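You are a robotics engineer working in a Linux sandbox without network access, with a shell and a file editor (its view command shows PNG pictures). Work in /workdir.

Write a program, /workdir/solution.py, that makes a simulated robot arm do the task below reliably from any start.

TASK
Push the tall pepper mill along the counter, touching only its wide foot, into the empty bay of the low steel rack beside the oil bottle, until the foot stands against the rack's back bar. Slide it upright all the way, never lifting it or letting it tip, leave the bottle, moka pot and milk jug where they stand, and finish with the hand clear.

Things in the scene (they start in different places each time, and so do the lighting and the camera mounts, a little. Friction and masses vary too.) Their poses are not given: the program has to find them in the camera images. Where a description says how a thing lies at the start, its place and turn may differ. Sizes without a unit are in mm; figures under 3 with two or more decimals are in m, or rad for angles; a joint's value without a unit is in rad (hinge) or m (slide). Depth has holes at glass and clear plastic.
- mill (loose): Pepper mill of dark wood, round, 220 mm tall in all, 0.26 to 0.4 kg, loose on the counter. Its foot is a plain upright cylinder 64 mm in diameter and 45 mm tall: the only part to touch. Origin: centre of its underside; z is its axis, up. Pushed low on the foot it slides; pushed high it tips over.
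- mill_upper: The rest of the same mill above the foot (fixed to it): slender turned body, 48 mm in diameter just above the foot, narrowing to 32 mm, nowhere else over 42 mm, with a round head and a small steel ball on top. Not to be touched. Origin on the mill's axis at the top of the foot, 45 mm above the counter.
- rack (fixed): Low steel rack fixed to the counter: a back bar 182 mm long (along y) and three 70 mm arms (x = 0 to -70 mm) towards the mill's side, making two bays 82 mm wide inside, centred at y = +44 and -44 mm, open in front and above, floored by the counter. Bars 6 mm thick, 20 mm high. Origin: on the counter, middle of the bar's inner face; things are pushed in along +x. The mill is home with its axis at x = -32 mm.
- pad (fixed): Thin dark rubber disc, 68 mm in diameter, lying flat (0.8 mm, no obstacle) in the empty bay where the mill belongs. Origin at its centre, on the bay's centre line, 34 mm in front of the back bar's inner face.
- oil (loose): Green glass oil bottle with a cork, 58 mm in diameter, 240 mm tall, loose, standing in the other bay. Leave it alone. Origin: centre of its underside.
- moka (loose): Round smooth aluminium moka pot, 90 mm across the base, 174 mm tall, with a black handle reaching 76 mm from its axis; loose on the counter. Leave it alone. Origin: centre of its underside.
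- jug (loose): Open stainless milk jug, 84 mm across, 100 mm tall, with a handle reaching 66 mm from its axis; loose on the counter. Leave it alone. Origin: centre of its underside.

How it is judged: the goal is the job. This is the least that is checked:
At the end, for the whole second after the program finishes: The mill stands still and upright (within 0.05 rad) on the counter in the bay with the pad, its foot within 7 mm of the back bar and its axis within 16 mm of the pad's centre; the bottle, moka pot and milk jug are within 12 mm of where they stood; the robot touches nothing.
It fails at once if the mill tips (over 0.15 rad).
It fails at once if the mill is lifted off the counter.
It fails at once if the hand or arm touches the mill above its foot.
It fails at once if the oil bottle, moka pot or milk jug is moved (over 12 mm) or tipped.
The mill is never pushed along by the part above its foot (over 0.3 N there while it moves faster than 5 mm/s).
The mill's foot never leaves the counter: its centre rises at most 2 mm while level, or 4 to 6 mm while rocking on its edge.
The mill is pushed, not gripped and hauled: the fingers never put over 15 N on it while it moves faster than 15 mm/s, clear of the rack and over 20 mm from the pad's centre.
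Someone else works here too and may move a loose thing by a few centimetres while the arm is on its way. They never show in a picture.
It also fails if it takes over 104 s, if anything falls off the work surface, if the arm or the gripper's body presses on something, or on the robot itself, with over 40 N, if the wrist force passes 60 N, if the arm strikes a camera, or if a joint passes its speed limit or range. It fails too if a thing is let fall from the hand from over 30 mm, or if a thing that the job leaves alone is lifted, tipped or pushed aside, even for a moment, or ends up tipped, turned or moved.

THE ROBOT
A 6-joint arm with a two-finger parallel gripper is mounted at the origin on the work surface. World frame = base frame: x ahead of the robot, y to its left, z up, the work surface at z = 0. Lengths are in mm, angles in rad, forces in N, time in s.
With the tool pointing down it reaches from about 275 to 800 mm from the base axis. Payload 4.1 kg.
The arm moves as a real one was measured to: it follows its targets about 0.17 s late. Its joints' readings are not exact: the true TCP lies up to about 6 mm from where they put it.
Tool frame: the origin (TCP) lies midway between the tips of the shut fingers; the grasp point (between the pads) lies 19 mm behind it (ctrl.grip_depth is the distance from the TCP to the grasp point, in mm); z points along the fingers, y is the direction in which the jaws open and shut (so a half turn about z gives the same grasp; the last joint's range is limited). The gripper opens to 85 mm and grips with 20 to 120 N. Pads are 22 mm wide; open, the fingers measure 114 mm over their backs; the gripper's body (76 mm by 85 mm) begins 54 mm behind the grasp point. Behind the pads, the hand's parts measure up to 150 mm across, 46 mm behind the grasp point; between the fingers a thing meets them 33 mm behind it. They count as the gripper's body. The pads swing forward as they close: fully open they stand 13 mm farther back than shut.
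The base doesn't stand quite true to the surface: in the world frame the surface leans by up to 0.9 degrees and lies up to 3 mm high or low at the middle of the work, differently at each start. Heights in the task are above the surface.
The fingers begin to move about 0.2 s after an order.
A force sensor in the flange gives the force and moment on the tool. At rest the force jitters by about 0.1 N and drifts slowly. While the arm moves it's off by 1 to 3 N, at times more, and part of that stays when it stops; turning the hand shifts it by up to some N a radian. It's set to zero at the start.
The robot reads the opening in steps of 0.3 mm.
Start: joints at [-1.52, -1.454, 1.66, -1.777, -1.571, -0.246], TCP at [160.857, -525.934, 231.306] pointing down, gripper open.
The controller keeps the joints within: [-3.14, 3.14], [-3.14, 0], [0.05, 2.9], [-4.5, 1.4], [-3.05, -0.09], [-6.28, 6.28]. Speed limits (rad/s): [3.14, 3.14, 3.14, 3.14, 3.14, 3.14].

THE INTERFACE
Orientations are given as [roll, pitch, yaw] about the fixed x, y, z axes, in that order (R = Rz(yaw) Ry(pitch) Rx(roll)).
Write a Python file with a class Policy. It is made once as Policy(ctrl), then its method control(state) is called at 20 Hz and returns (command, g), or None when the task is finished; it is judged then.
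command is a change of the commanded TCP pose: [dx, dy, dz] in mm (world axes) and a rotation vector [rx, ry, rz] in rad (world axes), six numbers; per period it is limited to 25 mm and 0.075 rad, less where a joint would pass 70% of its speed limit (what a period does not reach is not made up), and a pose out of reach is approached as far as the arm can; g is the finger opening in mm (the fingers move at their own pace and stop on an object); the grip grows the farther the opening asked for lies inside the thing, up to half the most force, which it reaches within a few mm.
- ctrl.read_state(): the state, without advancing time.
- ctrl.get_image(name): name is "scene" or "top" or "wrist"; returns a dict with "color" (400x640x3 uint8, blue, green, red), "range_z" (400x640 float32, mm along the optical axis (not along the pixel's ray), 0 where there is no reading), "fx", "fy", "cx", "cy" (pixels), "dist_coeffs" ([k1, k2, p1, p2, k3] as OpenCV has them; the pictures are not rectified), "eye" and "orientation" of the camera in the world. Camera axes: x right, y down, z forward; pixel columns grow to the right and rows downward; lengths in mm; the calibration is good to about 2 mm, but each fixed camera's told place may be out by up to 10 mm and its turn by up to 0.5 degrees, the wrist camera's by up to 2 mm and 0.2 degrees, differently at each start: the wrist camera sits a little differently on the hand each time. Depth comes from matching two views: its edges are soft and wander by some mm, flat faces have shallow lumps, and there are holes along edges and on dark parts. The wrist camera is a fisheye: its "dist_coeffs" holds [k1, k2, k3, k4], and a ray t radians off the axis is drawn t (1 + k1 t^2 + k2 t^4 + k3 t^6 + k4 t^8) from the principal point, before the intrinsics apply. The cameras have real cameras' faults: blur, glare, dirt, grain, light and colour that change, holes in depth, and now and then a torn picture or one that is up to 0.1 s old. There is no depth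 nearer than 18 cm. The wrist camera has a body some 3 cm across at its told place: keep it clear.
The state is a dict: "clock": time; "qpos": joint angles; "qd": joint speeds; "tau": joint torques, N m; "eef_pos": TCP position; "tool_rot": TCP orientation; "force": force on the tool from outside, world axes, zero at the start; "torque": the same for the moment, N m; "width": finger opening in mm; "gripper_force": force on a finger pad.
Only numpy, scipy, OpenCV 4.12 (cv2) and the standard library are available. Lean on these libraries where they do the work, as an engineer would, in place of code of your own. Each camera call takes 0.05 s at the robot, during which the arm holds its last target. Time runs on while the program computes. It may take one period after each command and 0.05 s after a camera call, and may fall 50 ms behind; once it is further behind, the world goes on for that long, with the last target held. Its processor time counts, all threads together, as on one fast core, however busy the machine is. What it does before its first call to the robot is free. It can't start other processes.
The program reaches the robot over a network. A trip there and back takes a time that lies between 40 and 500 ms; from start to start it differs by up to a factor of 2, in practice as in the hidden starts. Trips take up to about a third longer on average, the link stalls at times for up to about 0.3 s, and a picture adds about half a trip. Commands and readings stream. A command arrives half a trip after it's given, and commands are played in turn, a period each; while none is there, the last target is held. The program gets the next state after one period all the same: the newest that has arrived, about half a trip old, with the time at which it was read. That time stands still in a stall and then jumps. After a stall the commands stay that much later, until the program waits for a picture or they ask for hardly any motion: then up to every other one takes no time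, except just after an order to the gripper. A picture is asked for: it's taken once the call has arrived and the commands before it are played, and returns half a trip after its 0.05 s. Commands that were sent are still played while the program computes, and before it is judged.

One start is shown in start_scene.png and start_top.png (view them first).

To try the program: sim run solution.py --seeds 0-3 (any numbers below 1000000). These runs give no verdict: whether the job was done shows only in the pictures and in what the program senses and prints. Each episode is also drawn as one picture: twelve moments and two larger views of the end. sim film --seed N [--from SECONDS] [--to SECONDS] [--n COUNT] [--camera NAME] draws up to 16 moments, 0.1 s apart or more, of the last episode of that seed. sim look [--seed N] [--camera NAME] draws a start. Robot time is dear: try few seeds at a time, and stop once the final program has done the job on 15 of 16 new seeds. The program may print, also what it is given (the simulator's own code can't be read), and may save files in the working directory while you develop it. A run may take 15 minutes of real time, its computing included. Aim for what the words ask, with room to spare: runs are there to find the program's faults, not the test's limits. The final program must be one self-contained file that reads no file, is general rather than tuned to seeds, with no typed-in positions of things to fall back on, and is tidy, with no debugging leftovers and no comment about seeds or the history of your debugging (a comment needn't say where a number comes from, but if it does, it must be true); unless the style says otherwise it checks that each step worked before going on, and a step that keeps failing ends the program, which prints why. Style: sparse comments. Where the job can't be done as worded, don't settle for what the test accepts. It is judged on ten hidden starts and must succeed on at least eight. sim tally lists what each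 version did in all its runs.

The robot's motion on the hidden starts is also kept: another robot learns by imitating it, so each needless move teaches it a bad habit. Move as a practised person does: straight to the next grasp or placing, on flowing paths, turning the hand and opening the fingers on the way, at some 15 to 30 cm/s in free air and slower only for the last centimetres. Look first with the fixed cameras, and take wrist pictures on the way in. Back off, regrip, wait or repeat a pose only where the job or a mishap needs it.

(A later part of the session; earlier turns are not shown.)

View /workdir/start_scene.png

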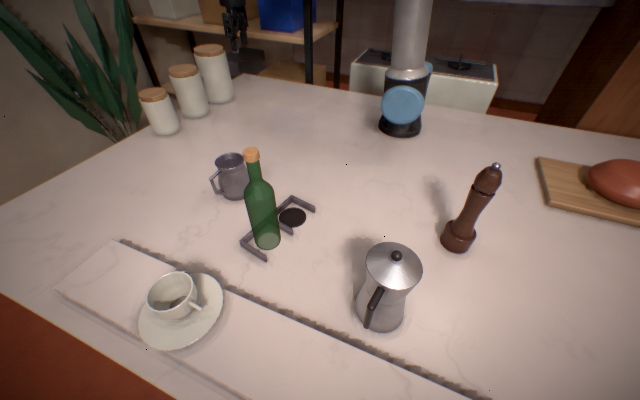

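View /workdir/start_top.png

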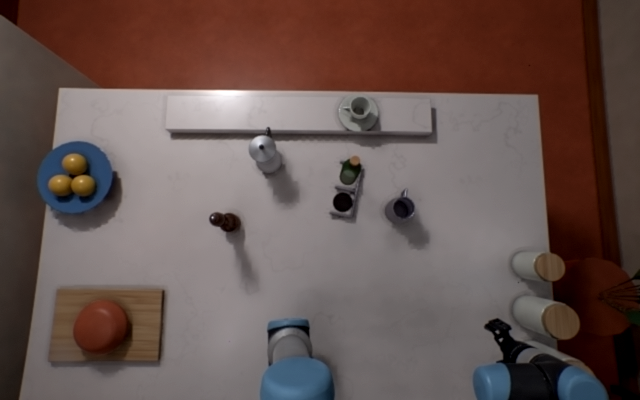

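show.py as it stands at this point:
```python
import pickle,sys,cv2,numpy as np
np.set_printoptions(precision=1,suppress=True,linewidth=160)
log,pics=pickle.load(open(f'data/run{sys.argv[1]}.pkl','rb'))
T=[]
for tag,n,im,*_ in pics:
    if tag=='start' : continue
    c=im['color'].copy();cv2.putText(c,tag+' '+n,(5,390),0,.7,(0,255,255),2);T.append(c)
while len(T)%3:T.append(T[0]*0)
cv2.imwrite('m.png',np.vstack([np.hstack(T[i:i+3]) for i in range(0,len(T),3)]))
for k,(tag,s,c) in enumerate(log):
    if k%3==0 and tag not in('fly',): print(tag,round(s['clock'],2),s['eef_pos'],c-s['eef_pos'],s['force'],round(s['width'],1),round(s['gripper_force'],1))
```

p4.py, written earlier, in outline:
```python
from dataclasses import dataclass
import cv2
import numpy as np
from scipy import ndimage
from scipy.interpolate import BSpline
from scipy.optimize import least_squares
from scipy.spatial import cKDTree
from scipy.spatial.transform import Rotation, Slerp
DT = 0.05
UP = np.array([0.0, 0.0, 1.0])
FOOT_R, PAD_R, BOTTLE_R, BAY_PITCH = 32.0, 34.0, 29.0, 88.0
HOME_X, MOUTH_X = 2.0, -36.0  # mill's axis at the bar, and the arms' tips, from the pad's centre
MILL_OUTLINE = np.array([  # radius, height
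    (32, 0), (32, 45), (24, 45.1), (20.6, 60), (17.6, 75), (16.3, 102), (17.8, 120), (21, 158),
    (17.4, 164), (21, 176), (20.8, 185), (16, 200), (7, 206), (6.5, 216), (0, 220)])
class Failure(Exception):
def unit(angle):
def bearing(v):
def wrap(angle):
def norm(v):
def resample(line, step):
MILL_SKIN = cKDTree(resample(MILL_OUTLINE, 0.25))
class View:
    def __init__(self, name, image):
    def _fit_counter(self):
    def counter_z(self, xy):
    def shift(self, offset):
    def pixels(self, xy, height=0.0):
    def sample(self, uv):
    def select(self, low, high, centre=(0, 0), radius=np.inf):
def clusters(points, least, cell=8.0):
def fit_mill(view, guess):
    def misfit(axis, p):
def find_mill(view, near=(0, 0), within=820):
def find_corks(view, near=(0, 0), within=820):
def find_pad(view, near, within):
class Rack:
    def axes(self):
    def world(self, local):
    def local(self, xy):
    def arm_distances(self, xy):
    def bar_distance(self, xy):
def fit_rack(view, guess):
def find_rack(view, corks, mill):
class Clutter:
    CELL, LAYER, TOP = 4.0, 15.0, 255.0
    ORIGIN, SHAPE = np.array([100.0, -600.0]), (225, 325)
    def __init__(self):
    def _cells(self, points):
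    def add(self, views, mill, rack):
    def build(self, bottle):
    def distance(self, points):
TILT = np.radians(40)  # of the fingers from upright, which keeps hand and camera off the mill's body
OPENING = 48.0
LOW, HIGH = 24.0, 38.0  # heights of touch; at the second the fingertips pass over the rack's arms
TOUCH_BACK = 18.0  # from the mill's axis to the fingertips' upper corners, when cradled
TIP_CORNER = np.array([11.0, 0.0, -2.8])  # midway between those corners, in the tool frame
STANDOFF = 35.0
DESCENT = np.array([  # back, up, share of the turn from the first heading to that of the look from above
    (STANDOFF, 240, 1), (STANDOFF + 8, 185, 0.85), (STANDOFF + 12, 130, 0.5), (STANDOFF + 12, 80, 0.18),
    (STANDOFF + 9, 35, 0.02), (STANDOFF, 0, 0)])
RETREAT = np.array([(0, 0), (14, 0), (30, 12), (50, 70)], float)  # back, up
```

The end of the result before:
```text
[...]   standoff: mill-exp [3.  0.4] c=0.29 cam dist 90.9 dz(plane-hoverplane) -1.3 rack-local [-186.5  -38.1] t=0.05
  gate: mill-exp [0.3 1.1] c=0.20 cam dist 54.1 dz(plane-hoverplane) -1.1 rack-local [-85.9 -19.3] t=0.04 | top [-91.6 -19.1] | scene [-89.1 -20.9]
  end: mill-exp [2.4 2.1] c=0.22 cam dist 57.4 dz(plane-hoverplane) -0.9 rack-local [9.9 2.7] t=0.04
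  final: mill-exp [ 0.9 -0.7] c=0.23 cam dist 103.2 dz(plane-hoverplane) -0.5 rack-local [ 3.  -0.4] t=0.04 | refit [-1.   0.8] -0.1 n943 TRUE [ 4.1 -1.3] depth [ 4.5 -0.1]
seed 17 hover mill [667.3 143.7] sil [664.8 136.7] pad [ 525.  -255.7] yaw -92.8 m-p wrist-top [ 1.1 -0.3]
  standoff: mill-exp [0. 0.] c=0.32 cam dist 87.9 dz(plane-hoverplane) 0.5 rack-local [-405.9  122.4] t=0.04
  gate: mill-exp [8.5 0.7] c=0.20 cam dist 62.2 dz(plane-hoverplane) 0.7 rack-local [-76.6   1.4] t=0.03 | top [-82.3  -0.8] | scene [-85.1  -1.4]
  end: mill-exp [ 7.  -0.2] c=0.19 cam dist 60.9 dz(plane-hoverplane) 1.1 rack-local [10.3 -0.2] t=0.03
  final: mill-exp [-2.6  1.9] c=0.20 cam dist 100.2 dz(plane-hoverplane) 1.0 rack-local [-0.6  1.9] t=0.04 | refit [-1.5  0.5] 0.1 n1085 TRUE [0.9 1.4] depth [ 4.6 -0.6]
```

```bash
cd /workdir; sim film --seed 10 --from 11 --to 17 --n 12 --camera scene; python3 show.py 10 | awk '/push|in |creep/' | cut -c1-120
```

View /workdir/m.png

```text
picture: /workdir/pics/part_0_10.png
push 7.46 [594.  156.8  33.6] [ 0.2 -0.8 -0. ] [ 0.1 -1.2 -0.1] 48.0 0.0
push 7.59 [594.  156.8  33.6] [ 1.2 -5.1 -0. ] [-0.1 -1.  -0.2] 48.0 0.0
push 7.75 [594.2 155.9  33.6] [  3.2 -14.   -0.1] [ 0.7 -1.5 -0.1] 48.0 0.0
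push 7.9 [595.1 152.4  33.6] [  4.6 -20.3  -0.2] [-0.6 -0.8 -0.7] 48.0 0.0
push 8.03 [596.7 145.3  33.5] [  4.3 -19.   -0.1] [-0.3 -1.  -0.3] 48.0 0.0
push 8.21 [599.1 134.5  33.4] [  3.1 -13.3  -0.1] [-0.6 -1.  -0.6] 48.0 0.0
push 8.36 [600.6 127.9  33.4] [  3.5 -14.4  -0.1] [-0.2 -0.7  0.4] 48.0 0.0
push 8.5 [601.8 122.9  33.3] [  4.5 -21.8  -0.1] [-0.6 -0.8 -0.7] 48.0 0.2
push 8.64 [603.4 116.3  33.3] [  4.5 -28.6  -0.2] [-0.9  0.2  0.8] 48.0 0.3
push 8.81 [605.8 104.5  33.2] [  3.6 -29.4  -0.2] [-0.7 -1.  -1.5] 48.0 0.2
push 8.95 [607.5  92.7  33. ] [  3.5 -30.   -0.1] [-0.5 -0.4 -0.9] 48.0 0.2
push 9.1 [609.   80.   32.8] [  4.6 -30.5  -0. ] [-0.4 -1.2 -0.5] 48.0 0.3
push 9.26 [610.7  66.9  32.7] [  6.3 -30.4   0. ] [-0.3 -0.9 -0.3] 48.0 0.3
push 9.4 [612.8  54.6  32.6] [  8.4 -31.   -0. ] [-0.4 -1.   0.4] 48.0 0.3
push 9.55 [615.9  41.5  32.6] [  9.8 -30.7  -0.1] [-0.8 -0.3 -0.4] 48.0 0.3
push 9.71 [619.9  27.9  32.5] [ 10.2 -29.1  -0.1] [-0.5 -1.   0.1] 48.0 0.2
push 9.86 [624.3  15.2  32.4] [  9.1 -25.3  -0.1] [-1.  -0.7  0.1] 48.0 0.2
push 10.01 [628.7   3.   32.2] [  7.4 -20.6   0. ] [-0.9 -0.7 -0.6] 48.0 0.2
push 10.16 [632.3  -7.   32.1] [  6.6 -17.7   0.1] [ 0.1 -1.3 -0.3] 48.0 0.2
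push 10.3 [635.1 -14.6  32. ] [  6.7 -17.1   0.1] [-0.  -1.1  0.5] 48.0 0.3
push 10.46 [638.  -22.3  32. ] [  7.2 -16.9   0.1] [ 1.1 -2.1 -1.2] 48.0 0.3
push 10.61 [640.9 -29.4  31.9] [  9.1 -19.1   0.1] [ 0.3 -1.6  0.1] 48.0 0.3
push 10.76 [644.1 -36.8  31.9] [ 13.3 -22.9   0. ] [-0.5 -2.   0.9] 48.0 0.3
push 10.9 [648.4 -45.   31.9] [ 15.4 -21.6  -0. ] [-0.7 -1.3  0. ] 48.0 0.3
push 11.06 [655.1 -56.2  31.8] [ 10.8 -12.4   0. ] [-0.3 -1.8 -1.2] 48.0 0.3
push 11.12 [658.3 -60.4  31.8] [ 8.1 -8.5  0. ] [ 1.1 -2.1  0. ] 48.0 0.2
in 12.18 [666.4 -68.9  31.8] [ 0.5 -0.5  0. ] [ 0.1 -1.4 -0.1] 48.0 0.3
in 12.34 [666.4 -69.   31.8] [ 2.3 -1.9  0. ] [ 0.5 -1.9 -0.4] 48.0 0.3
in 12.47 [666.8 -69.3  31.8] [ 3.9 -3.3  0. ] [-0.1 -1.4  0. ] 48.0 0.3
in 12.62 [668.1 -70.4  31.7] [ 4.6 -3.8  0. ] [ 0.3 -1.9 -0.5] 48.0 0.3
in 12.79 [670.3 -72.2  31.7] [ 4.3 -3.5  0. ] [ 0.9 -1.7 -0.2] 48.0 0.2
in 12.92 [671.9 -73.5  31.7] [ 4.5 -3.7  0. ] [ 0.8 -1.7  0.4] 48.0 0.2
in 12.96 [672.4 -73.9  31.7] [ 5.7 -4.7  0. ] [ 0.6 -1.6  0.5] 48.0 0.2
in 13.23 [675.4 -76.3  31.7] [ 4.4 -3.9 -0. ] [ 0.2 -1.5  0.5] 48.0 0.3
in 13.38 [676.7 -77.4  31.7] [ 4.8 -4.3  0. ] [-0.1 -1.2 -0.4] 48.0 0.3
in 13.53 [678.4 -78.8  31.7] [ 4.8 -4.6  0. ] [ 0.3 -0.6  0.3] 48.0 0.3
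in 13.68 [680.  -80.3  31.6] [ 4.7 -4.9 -0. ] [-0.6 -1.1 -0. ] 48.0 0.3
in 13.84 [681.8 -82.   31.6] [ 4.5 -5.3 -0. ] [ 0.4 -2.1 -0.3] 48.0 0.3
in 13.98 [683.3 -83.6  31.6] [ 4.6 -6.  -0. ] [-0.9 -1.5  0.3] 48.0 0.3
in 14.14 [685.  -85.6  31.6] [ 4.4 -6.8 -0. ] [ 0.2 -1.3 -0. ] 48.0 0.3
in 14.28 [686.5 -87.4  31.6] [ 4.6 -8.7 -0.1] [-0.6 -0.2 -0.1] 48.0 0.3
in 14.43 [688.1 -89.9  31.6] [  4.4 -12.1  -0.1] [-0.7 -0.8 -0.6] 48.0 0.3
in 14.57 [689.5 -92.5  31.6] [  4.1 -16.9  -0.1] [-0.2 -0.6  0.3] 48.0 0.3
in 14.73 [691.3 -97.   31.5] [  3.  -18.9  -0.2] [-0.2 -0.4  0.2] 48.0 0.3
in 14.89 [ 692.8 -103.4   31.5] [  2.  -16.9  -0.2] [ 0.3 -1.  -0.3] 48.0 0.3
in 15.03 [ 693.7 -110.1   31.5] [  1.6 -13.5  -0.1] [ 1.  -0.6 -1. ] 48.0 0.3
in 15.18 [ 694.3 -116.1   31.4] [  1.5 -10.1  -0.1] [-0.3 -0.6  0.4] 48.0 0.3
in 15.34 [ 694.9 -120.7   31.4] [ 1.5 -7.8 -0.1] [-0.  -0.8  0.1] 48.0 0.3
in 15.48 [ 695.4 -123.7   31.4] [ 1.5 -6.6 -0.1] [ 0.3 -0.5  0.1] 48.0 0.3
in 15.64 [ 696.  -126.5   31.3] [ 1.6 -5.6 -0.1] [-0.1 -0.2  0.3] 48.0 0.3
in 15.78 [ 696.5 -128.4   31.3] [ 1.7 -5.2 -0.1] [ 0.  -0.5 -0.1] 48.0 0.3
in 15.93 [ 697.1 -130.3   31.3] [ 1.7 -4.7 -0.1] [-0.  -0.8  0.3] 48.0 0.3
in 16.07 [ 697.6 -132.    31.3] [ 1.8 -4.4 -0.1] [ 0.  -0.7  0.5] 48.0 0.3
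in 16.23 [ 698.3 -133.7   31.3] [ 1.8 -4.1 -0.1] [-0.2 -0.6  0.4] 48.0 0.3
in 16.38 [ 698.9 -135.1   31.3] [ 1.8 -3.8 -0.1] [ 0.2 -0.3  0.3] 48.0 0.3
in 16.54 [ 699.6 -136.6   31.3] [ 1.8 -3.5 -0.1] [-0.8  0.   0.4] 48.0 0.3
in 16.69 [ 700.3 -137.9   31.2] [ 1.7 -3.2 -0. ] [-0.4  0.4  0.9] 48.0 0.3
in 16.83 [ 700.9 -139.    31.2] [ 1.4 -2.6 -0. ] [-0.5  0.2  0.4] 48.0 0.3
in 16.98 [ 701.6 -140.2   31.2] [ 0.8 -1.5 -0. ] [-0.2 -0.5  0.5] 48.0 0.3
in 17.12 [ 702.  -141.    31.2] [ 0.3 -0.7 -0.1] [-0.5 -0.2 -0.2] 48.0 0.3
creep 17.28 [ 702.3 -141.6   31.2] [-0.  -0.4 -0.1] [-0.9 -0.1  0.4] 48.0 0.3
creep 17.41 [ 702.4 -141.7   31.2] [-0.1 -0.9 -0. ] [-0.4 -0.1  0.2] 48.0 0.3
creep 17.58 [ 702.4 -141.8   31.2] [-0.2 -1.3 -0.1] [-0.1  0.1 -0.4] 48.0 0.3
creep 17.71 [ 702.3 -142.2   31.2] [-0.3 -1.5 -0.1] [-0.1 -0.1 -0.2] 48.0 0.3
creep 17.89 [ 702.2 -142.9   31.2] [-0.2 -1.4 -0.1] [-0.1  0.  -0.6] 48.0 0.3
creep 18.01 [ 702.2 -143.3   31.2] [-0.3 -1.6 -0.1] [-0.3  0.1 -0.2] 48.0 0.3
creep 18.18 [ 702.1 -144.    31.2] [-0.2 -1.5 -0.1] [-0.4 -0.  -0.2] 48.0 0.3
creep 18.33 [ 702.  -144.6   31.2] [-0.2 -1.5 -0.1] [-0.2  0.3 -0.2] 48.0 0.3
creep 18.47 [ 701.9 -145.2   31.2] [-0.2 -1.5 -0. ] [-0.4  0.6  0. ] 48.0 0.3
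creep 18.64 [ 701.8 -145.8   31.2] [-0.2 -1.4 -0. ] [-0.7  0.1 -0.5] 48.0 0.3
creep 18.77 [ 701.8 -146.3   31.2] [-0.2 -1.5 -0. ] [-0.8 -0.2 -0.2] 48.0 0.3
creep 18.94 [ 701.7 -147.    31.2] [-0.2 -1.4 -0. ] [-0.9 -0.1 -0.1] 48.0 0.3
creep 19.07 [ 701.6 -147.5   31.2] [-0.2 -1.5 -0. ] [-0.8  0.1  0.3] 48.0 0.3
creep 19.24 [ 701.5 -148.2   31.2] [-0.2 -1.4 -0. ] [-0.8  0.2  0.4] 48.0 0.3
creep 19.38 [ 701.4 -148.8   31.2] [-0.2 -1.5 -0. ] [-0.3  0.1  0.2] 48.0 0.3
creep 19.54 [ 701.3 -149.4   31.2] [-0.2 -1.4 -0. ] [-0.6  0.   0.4] 48.0 0.3
creep 19.67 [ 701.3 -149.9   31.2] [-0.2 -1.5 -0. ] [-0.5  0.1 -0.3] 48.0 0.3
creep 19.83 [ 701.2 -150.4   31.2] [-0.3 -1.6 -0. ] [-0.4  2.2  0.7] 48.0 1.0
creep 19.98 [ 701.2 -150.8   31.2] [-0.3 -1.9  0. ] [-0.4  4.6  1. ] 48.0 1.9
creep 20.13 [ 701.2 -151.1   31.2] [-0.3 -1.6  0. ] [-0.4  7.5  1.6] 48.0 3.1
creep 20.28 [ 701.2 -151.4   31.2] [-0.3 -1.3 -0. ] [-0.6 10.3  3.1] 48.0 4.1
```

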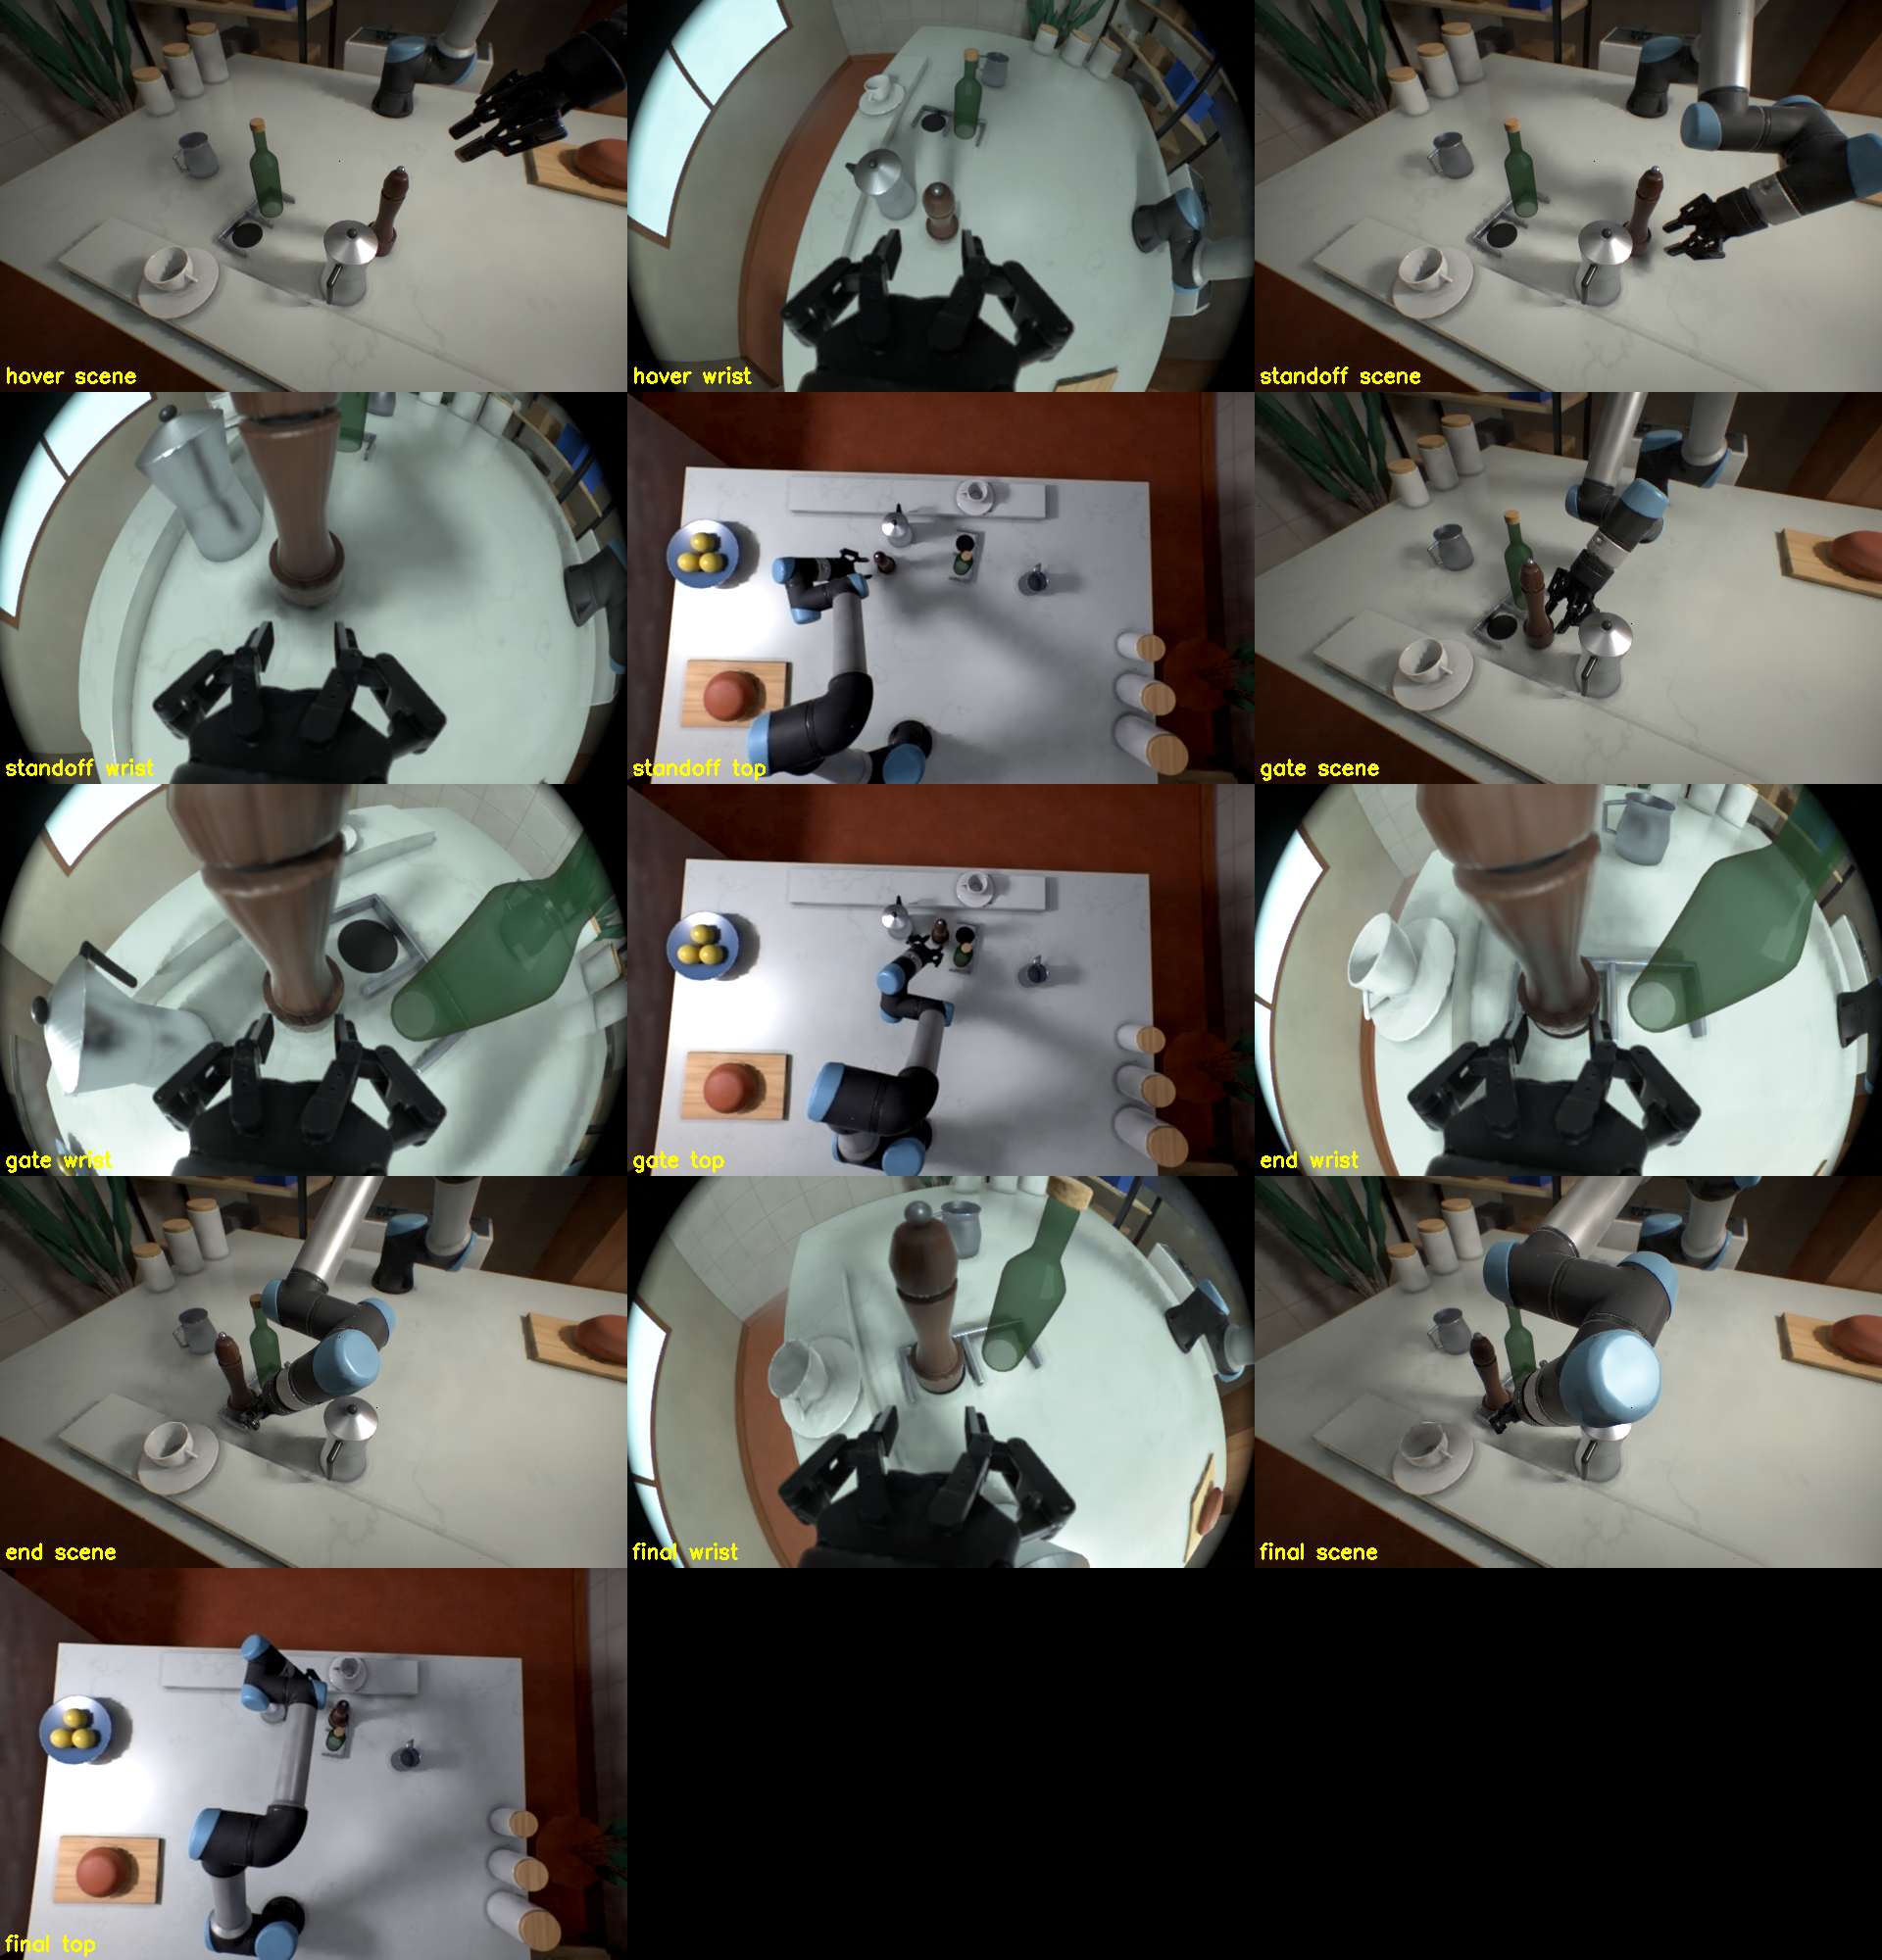

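```bash
cd /workdir; cat > an2.py <<'E'
from p4 import *
import pickle
np.set_printoptions(precision=2,suppress=True,linewidth=170)
for s in (2,5,6,10,15,16,17):
    log,pics=pickle.load(open(f'data/run{s}.pkl','rb'))
    qd=np.array([l[1]['qd'] for l in log]);k=abs(qd).max(1).argmax();Q=np.array([l[1]['qpos'] for l in log])
    print(s,log[k][0],log[k][1]['clock'],qd[k],log[k][1]['eef_pos'],'q3max',Q[:,2].max())
    g=np.array([l[1]['gripper_force'] for l in log if l[0] in('push','in')]);g=g[np.argmax(g>0):];print('   pad force',np.percentile(g,[0,2,50,98,100]),(g==0).sum())
    c=np.array([l[1]['clock'] for l in log]);print('   stalls',(np.diff(c)==0).sum(), [(l[0],round(l[1]['clock'],2)) for a,l in zip(log,log[1:]) if a[0]!=l[0]])
A=[]
for s in (5,6,10,15,16,17):
    log,pics=pickle.load(open(f'data/run{s}.pkl','rb'))
    P={(t,n):(View(n,im),tcp,R) for t,n,im,tcp,R in pics}
    w=P['hover','wrist'][0];mw=find_mill(w);off=mw-find_mill(P['hover','scene'][0])
    if s==16: continue
    for tag in('standoff','gate','end'):
        v,tcp,R=P[tag,'scene'];v.shift(off);tcp=tcp.copy();tcp[2]-=w.counter_z(tcp[:2])
        B,_=robot_balls(tcp,R);p=v.points[v.smooth&(v.points[:,2]>15)]
        d=(norm(p[:,None]-B)-BALL_RADII);k=d.argmin(1);d=d.min(1);m=d<25
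        A.append(np.c_[(p[m]-tcp)@R,d[m],k[m]])
A=np.vstack(A)
for k in range(len(BALL_RADII)):
    d=A[A[:,4]==k,3]
    if len(d):print(k,HAND_BALLS[k] if k<len(HAND_BALLS) else 'arm',len(d),np.percentile(d,[10,50,90,98]))
img=np.full((900,1500,3),255,np.uint8)
for x,y,z,d,k in A[A[:,4]<len(HAND_BALLS)][::3]:
    for u,o in((x,350),(y,1050)): cv2.circle(img,(int(o+u*2.3),int(860+z*2.3)),0,(0,0,255) if d>3 else (0,0,0),-1)
for x,y,z,r in HAND_BALLS:
    for u,o in((x,350),(y,1050)): cv2.circle(img,(int(o+u*2.3),int(860+z*2.3)),int(r*2.3),(255,100,0),1)
cv2.imwrite('m.png',img)
E
OMP_NUM_THREADS=1 python3 an2.py
```

View /workdir/m.png

```text
2 down 6.2 [-0.32  0.46  0.74 -1.9   0.49 -1.29] [411.43 109.22  97.43] q3max 2.61834
Traceback (most recent call last):
  File "/workdir/an2.py", line 8, in <module>
    g=np.array([l[1]['gripper_force'] for l in log if l[0] in('push','in')]);g=g[np.argmax(g>0):];print('   pad force',np.percentile(g,[0,2,50,98,100]),(g==0).sum())
                                                                                 ~~~~~~~~~^^^^^
ValueError: attempt to get argmax of an empty sequence
```

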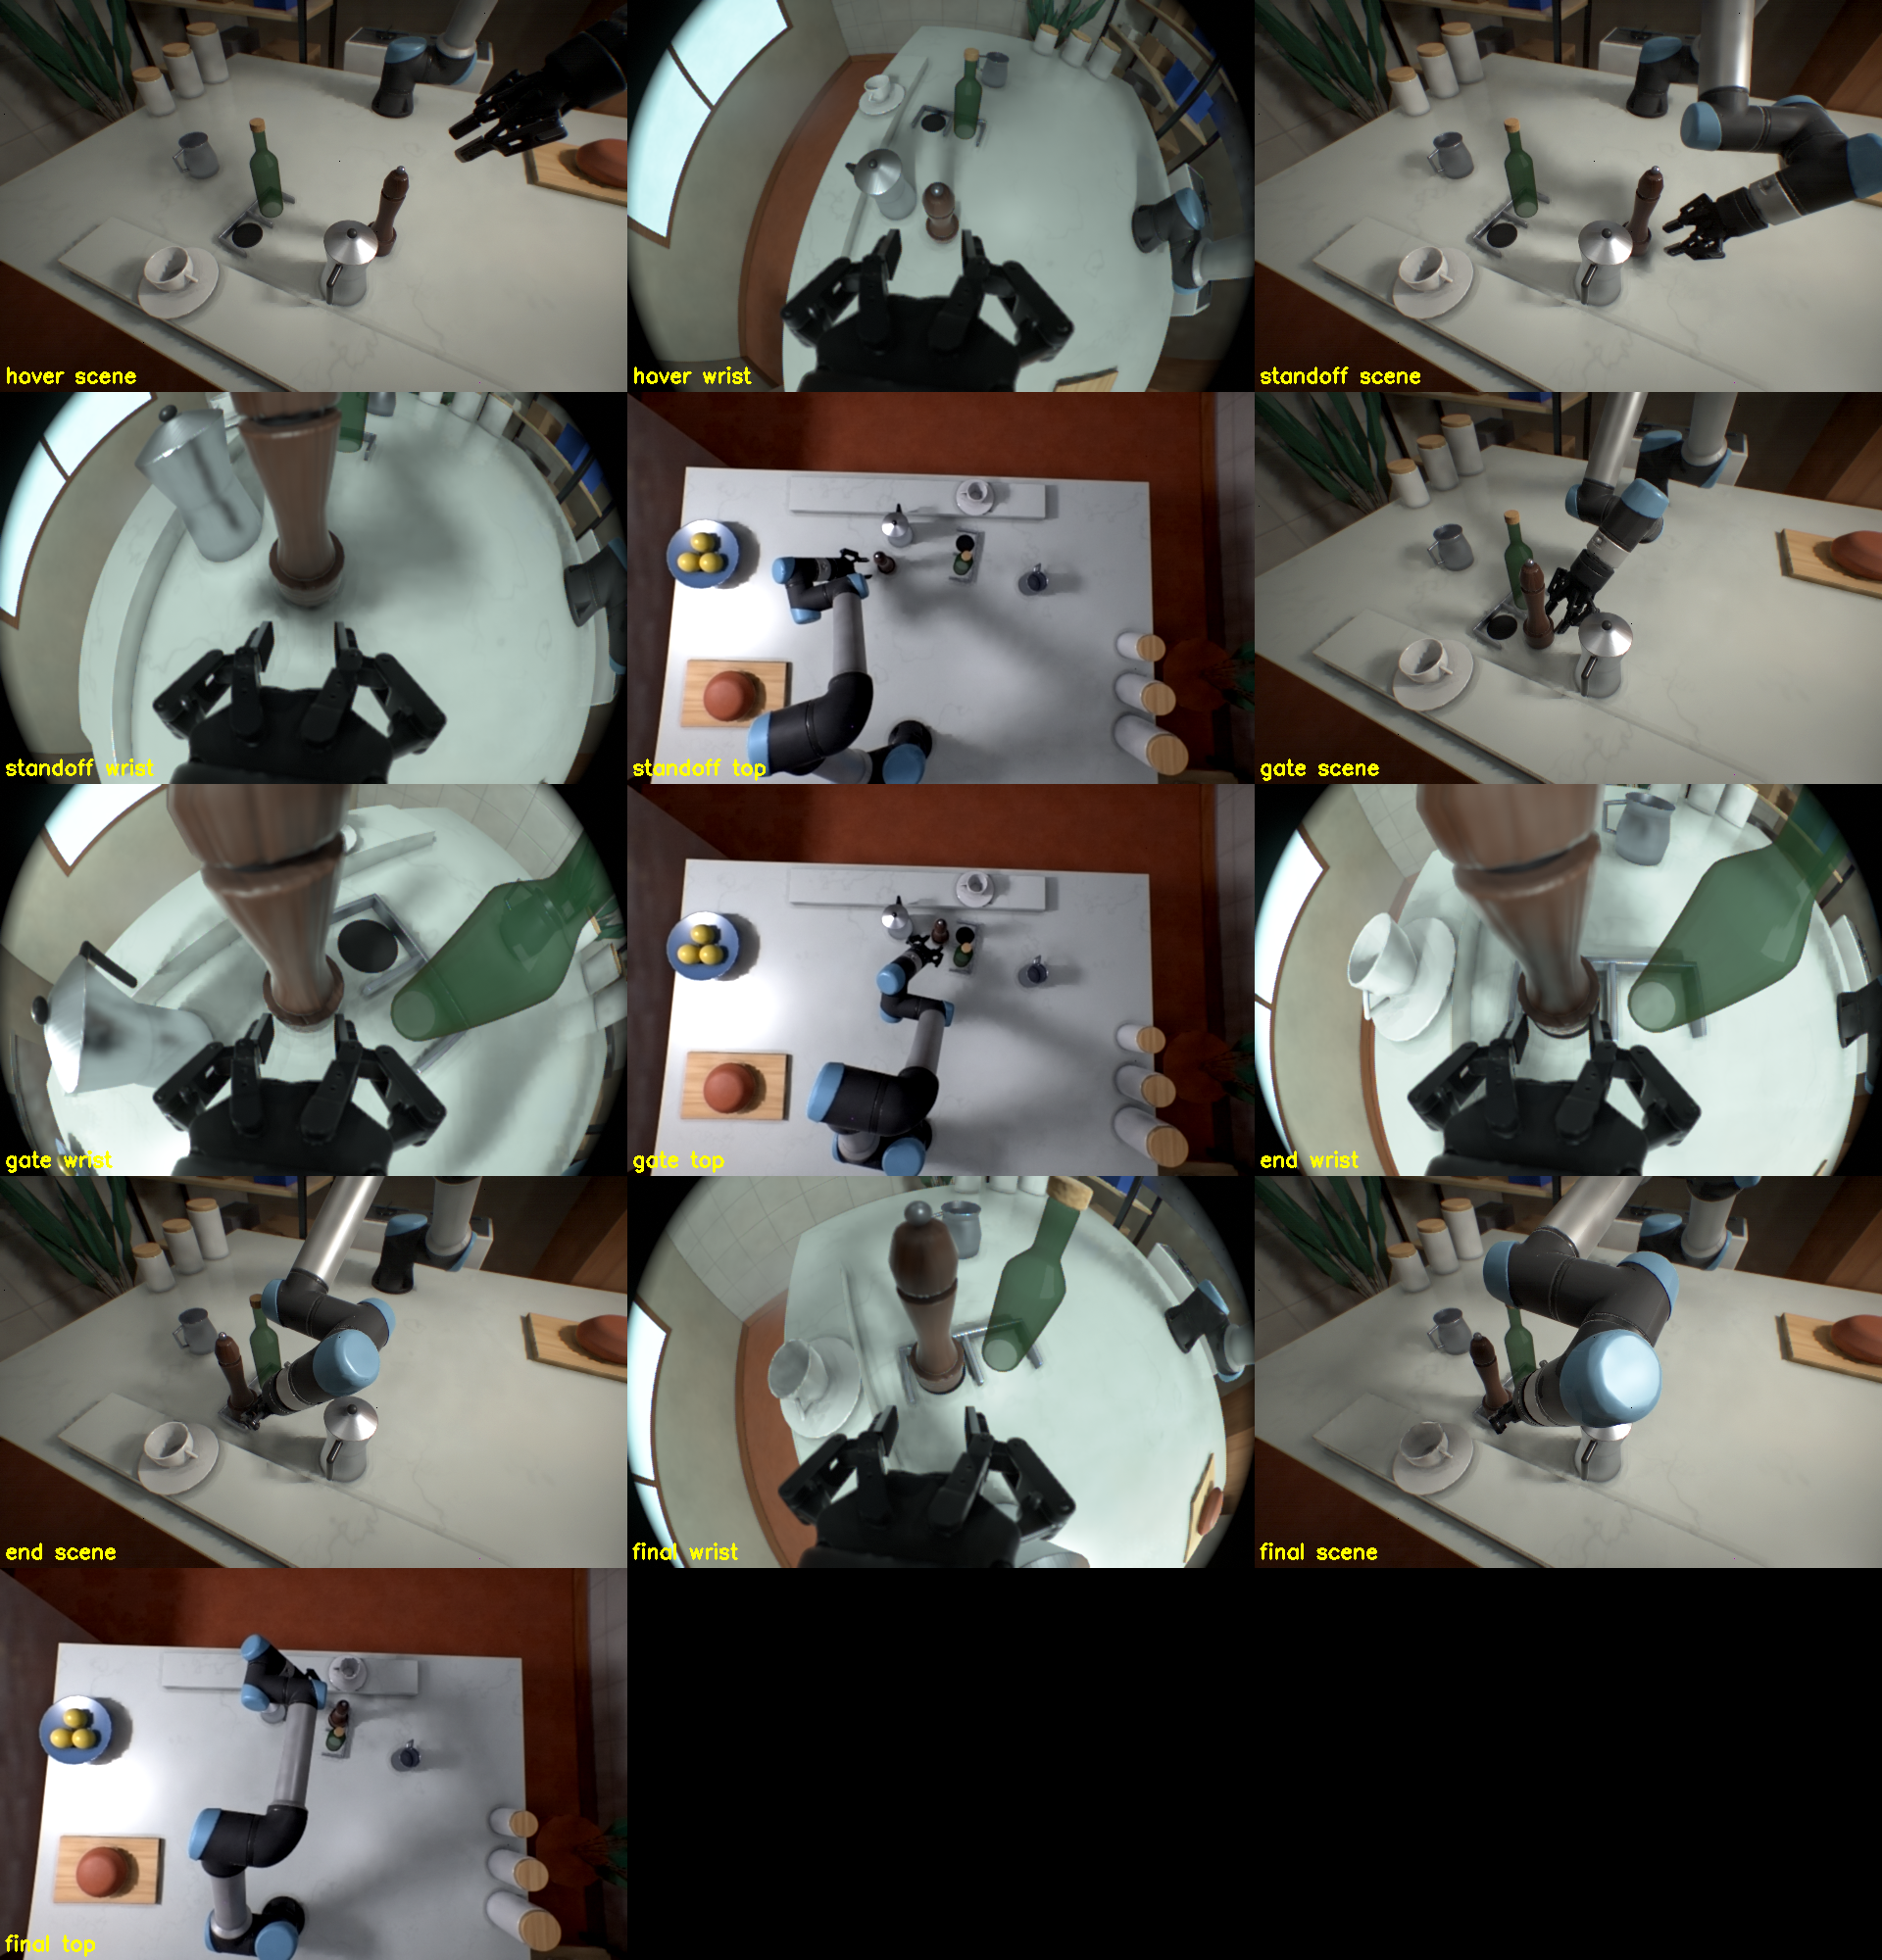

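```bash
cd /workdir; sed -i 's/^    g=np.array/    if s==2: continue\n    g=np.array/' an2.py; OMP_NUM_THREADS=1 python3 an2.py
```

View /workdir/m.png

```text
2 down 6.2 [-0.32  0.46  0.74 -1.9   0.49 -1.29] [411.43 109.22  97.43] q3max 2.61834
5 fly 3.2083 [ 1.29  0.26 -0.1   0.03 -0.47  1.22] [312.33 -89.36 292.55] q3max 2.166132
   pad force [0.24 0.28 0.4  0.53 0.54] 0
   stalls 7 [('down', 4.65), ('push', 7.04), ('in', 12.29), ('creep', 15.26), ('end', 18.82), ('back', 19.53), ('final', 20.78)]
6 fly 4.4917 [ 0.3   0.8  -1.15  0.73  0.02  0.64] [552.91 189.3  284.51] q3max 2.172492
   pad force [0.24 0.3  0.36 0.39 0.71] 0
   stalls 13 [('down', 4.58), ('push', 7.14), ('in', 11.55), ('creep', 14.59), ('end', 18.53), ('back', 19.38), ('final', 20.62)]
10 back 21.9583 [ 0.1   0.14 -0.68  1.04  0.06  0.79] [ 712.45 -134.31   41.77] q3max 2.089368
   pad force [0.05 0.22 0.26 0.31 0.32] 0
   stalls 6 [('down', 4.25), ('push', 6.62), ('in', 11.12), ('creep', 17.28), ('end', 20.41), ('back', 21.27), ('final', 22.57)]
15 fly 3.0833 [ 0.84  0.19 -0.14  0.06 -0.35  0.95] [ 387.9  -237.02  289.5 ] q3max 2.330436
   pad force [0.21 0.28 0.49 0.55 0.56] 0
   stalls 14 [('down', 4.58), ('push', 7.28), ('in', 13.14), ('creep', 16.98), ('end', 20.2), ('back', 21.23), ('final', 22.5)]
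16 fly 3.1333 [ 0.98  0.15 -0.06 -0.02 -0.4   0.97] [ 360.1  -188.88  289.69] q3max 2.145744
   pad force [0.33 0.34 0.38 0.43 0.43] 0
   stalls 10 [('down', 4.49), ('push', 7.18), ('in', 11.18), ('creep', 15.63), ('end', 19.33), ('back', 20.34), ('final', 21.57)]
17 fly 4.325 [ 0.3   0.77 -1.13  0.72 -0.1   0.59] [624.5  148.38 282.46] q3max 2.053356
   pad force [0.31 0.31 0.36 0.45 0.45] 0
   stalls 9 [('down', 4.52), ('push', 7.04), ('in', 13.28), ('creep', 16.17), ('end', 18.82), ('back', 19.58), ('final', 20.83)]
0 [  0. -24. -13.  13.] 1728 [ 0.37 12.11 22.   24.38]
1 [  0. -25. -36.  17.] 1230 [-3.17  8.78 22.16 24.32]
2 [  0. -40. -57.  17.] 758 [-7.09 -1.4   3.15  4.8 ]
3 [  0. -46. -78.  16.] 551 [-0.99  2.14  4.98  6.03]
4 [   0.  -52. -100.   16.] 2135 [-6.    0.1   3.64  5.25]
5 [  0.  24. -13.  13.] 261 [-9.33 -3.6   6.81 14.84]
6 [  0.  25. -36.  17.] 700 [-11.19  -4.2   16.02  21.15]
7 [  0.  40. -57.  17.] 382 [-6.51 -1.3   3.25  5.11]
8 [  0.  46. -78.  16.] 305 [-9.73 -2.44  2.85  7.11]
9 [   0.   52. -100.   16.] 382 [-7.81 -2.64  1.65  5.58]
10 [   0.    0. -100.   43.] 3793 [-23.81 -13.36  -1.31   1.68]
11 [   0.    0. -130.   43.] 3766 [-10.9   -3.63  -0.9    0.5 ]
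12 [   0.    0. -160.   43.] 8339 [-6.06 -3.45 -1.1   0.21]
13 [   0.    0. -195.   43.] 11656 [-6.43 -3.75 -0.54  2.37]
14 [   0.    0. -235.   43.] 14549 [-5.41 -2.76  0.02  1.71]
15 [   0.    0. -275.   43.] 9245 [-5.19 -2.37  0.32  1.92]
16 [   0.    0. -300.   43.] 24739 [-7.64 -2.53  1.6   4.32]
17 [  84.   13. -142.   22.] 772 [16.16 20.95 24.34 24.89]
18 arm 10769 [-7.86 -3.31  0.65  3.11]
19 arm 10879 [-8.08 -0.81  9.85 16.79]
20 arm 16412 [-6.96 -2.69  2.93 11.4 ]
21 arm 19272 [-6.77 -2.76  0.93  3.01]
22 arm 30590 [-4.51  0.27  7.57 10.72]
23 arm 19396 [-9.26 -2.85  2.22  4.97]
24 arm 19928 [-9.58 -3.27  1.92  4.51]
25 arm 17650 [-9.89 -3.9   1.52  4.3 ]
26 arm 9040 [-9.91 -2.64 12.79 22.35]
```

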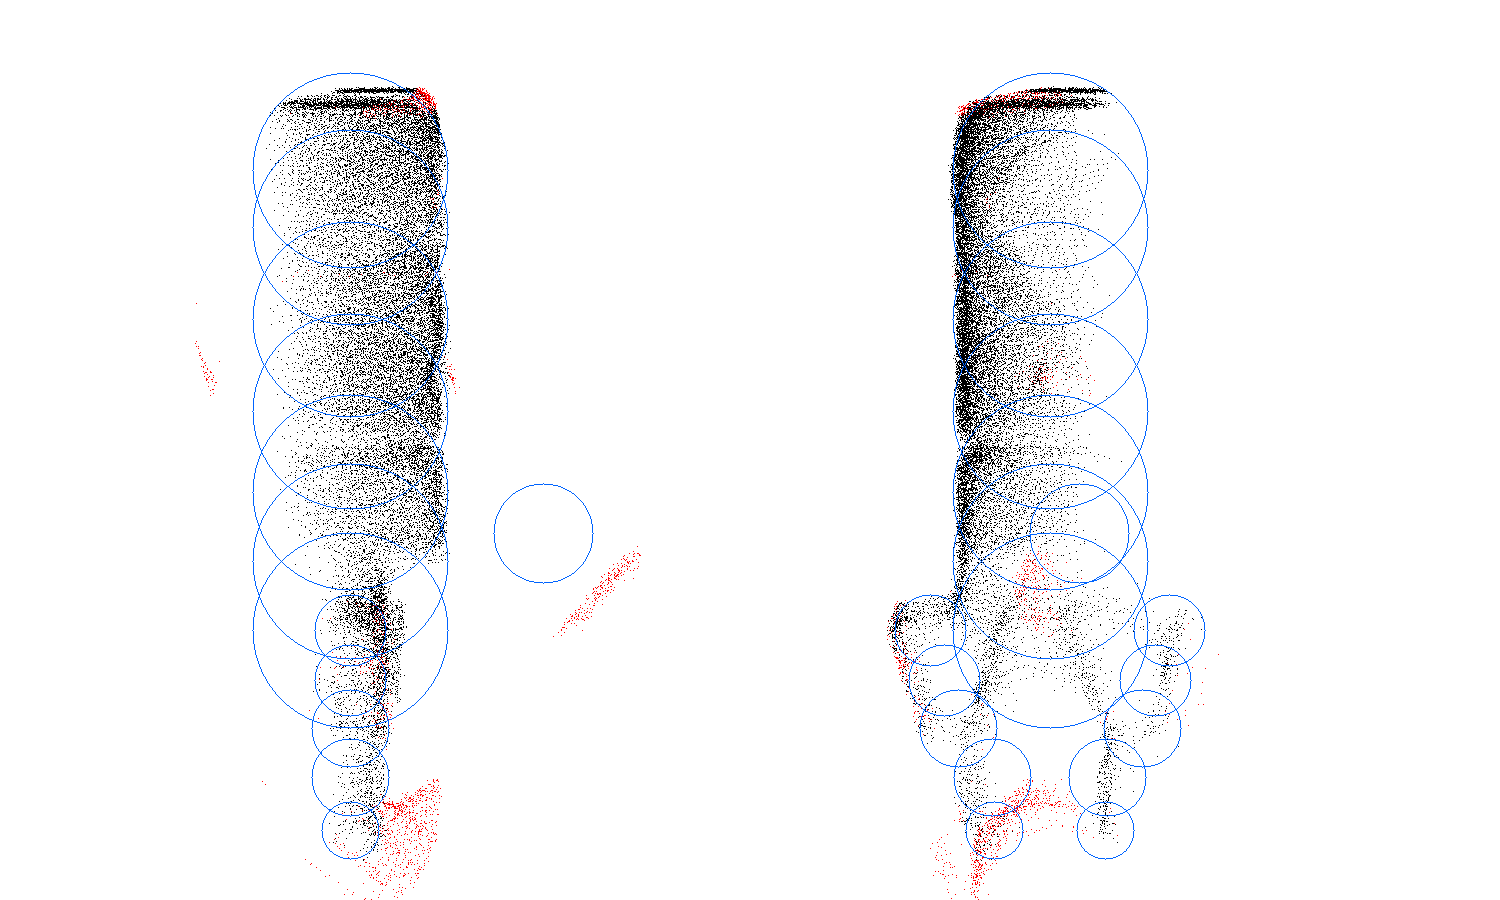

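```bash
cd /workdir; cat > an3.py <<'E'
from p4 import *
import pickle
T=[]
for s,tag,n in ((10,'standoff','scene'),(5,'standoff','scene'),(17,'gate','scene'),(10,'gate','scene'),(10,'standoff','wrist'),(5,'gate','wrist'),(17,'gate','wrist'),(16,'gate','wrist')):
    log,pics=pickle.load(open(f'data/run{s}.pkl','rb'))
    P={(t,n):(View(n,im),tcp,R,im) for t,n,im,tcp,R in pics}
    w=P['hover','wrist'][0];v,tcp,R,im=P[tag,n]
    if n=='scene': v.shift(find_mill(w)-find_mill(P['hover','scene'][0]))
    ref=w if n=='scene' else v
    f=lambda p:v.pixels(p[:,:2],p[:,2]-ref.counter_z(p[:,:2]))
    c=f(tcp[None])[0];h=40 if n=='scene' else 60;k=480/(2*h);o=np.rint(c).astype(int)-h
    img=cv2.resize(im['color'][o[1]:o[1]+2*h,o[0]:o[0]+2*h],(480,480),interpolation=cv2.INTER_CUBIC);img=(255*(img/255)**.55).astype(np.uint8)
    for sd in(-1,1):
        p=np.array([(11,sd*24,-40),(11,sd*24,-2.8),(-11,sd*24,-2.8),(-11,sd*32,-2.8),(11,sd*32,-2.8),(11,sd*24,-2.8)])@R.T+tcp
        cv2.polylines(img,[((f(p)-o+.5)*k).astype(np.int32)],0,(0,255,255),1)
    T.append(img)
cv2.imwrite('m.png',np.vstack([np.hstack(T[:4]),np.hstack(T[4:])]))
E
OMP_NUM_THREADS=1 python3 an3.py
```

View /workdir/m.png

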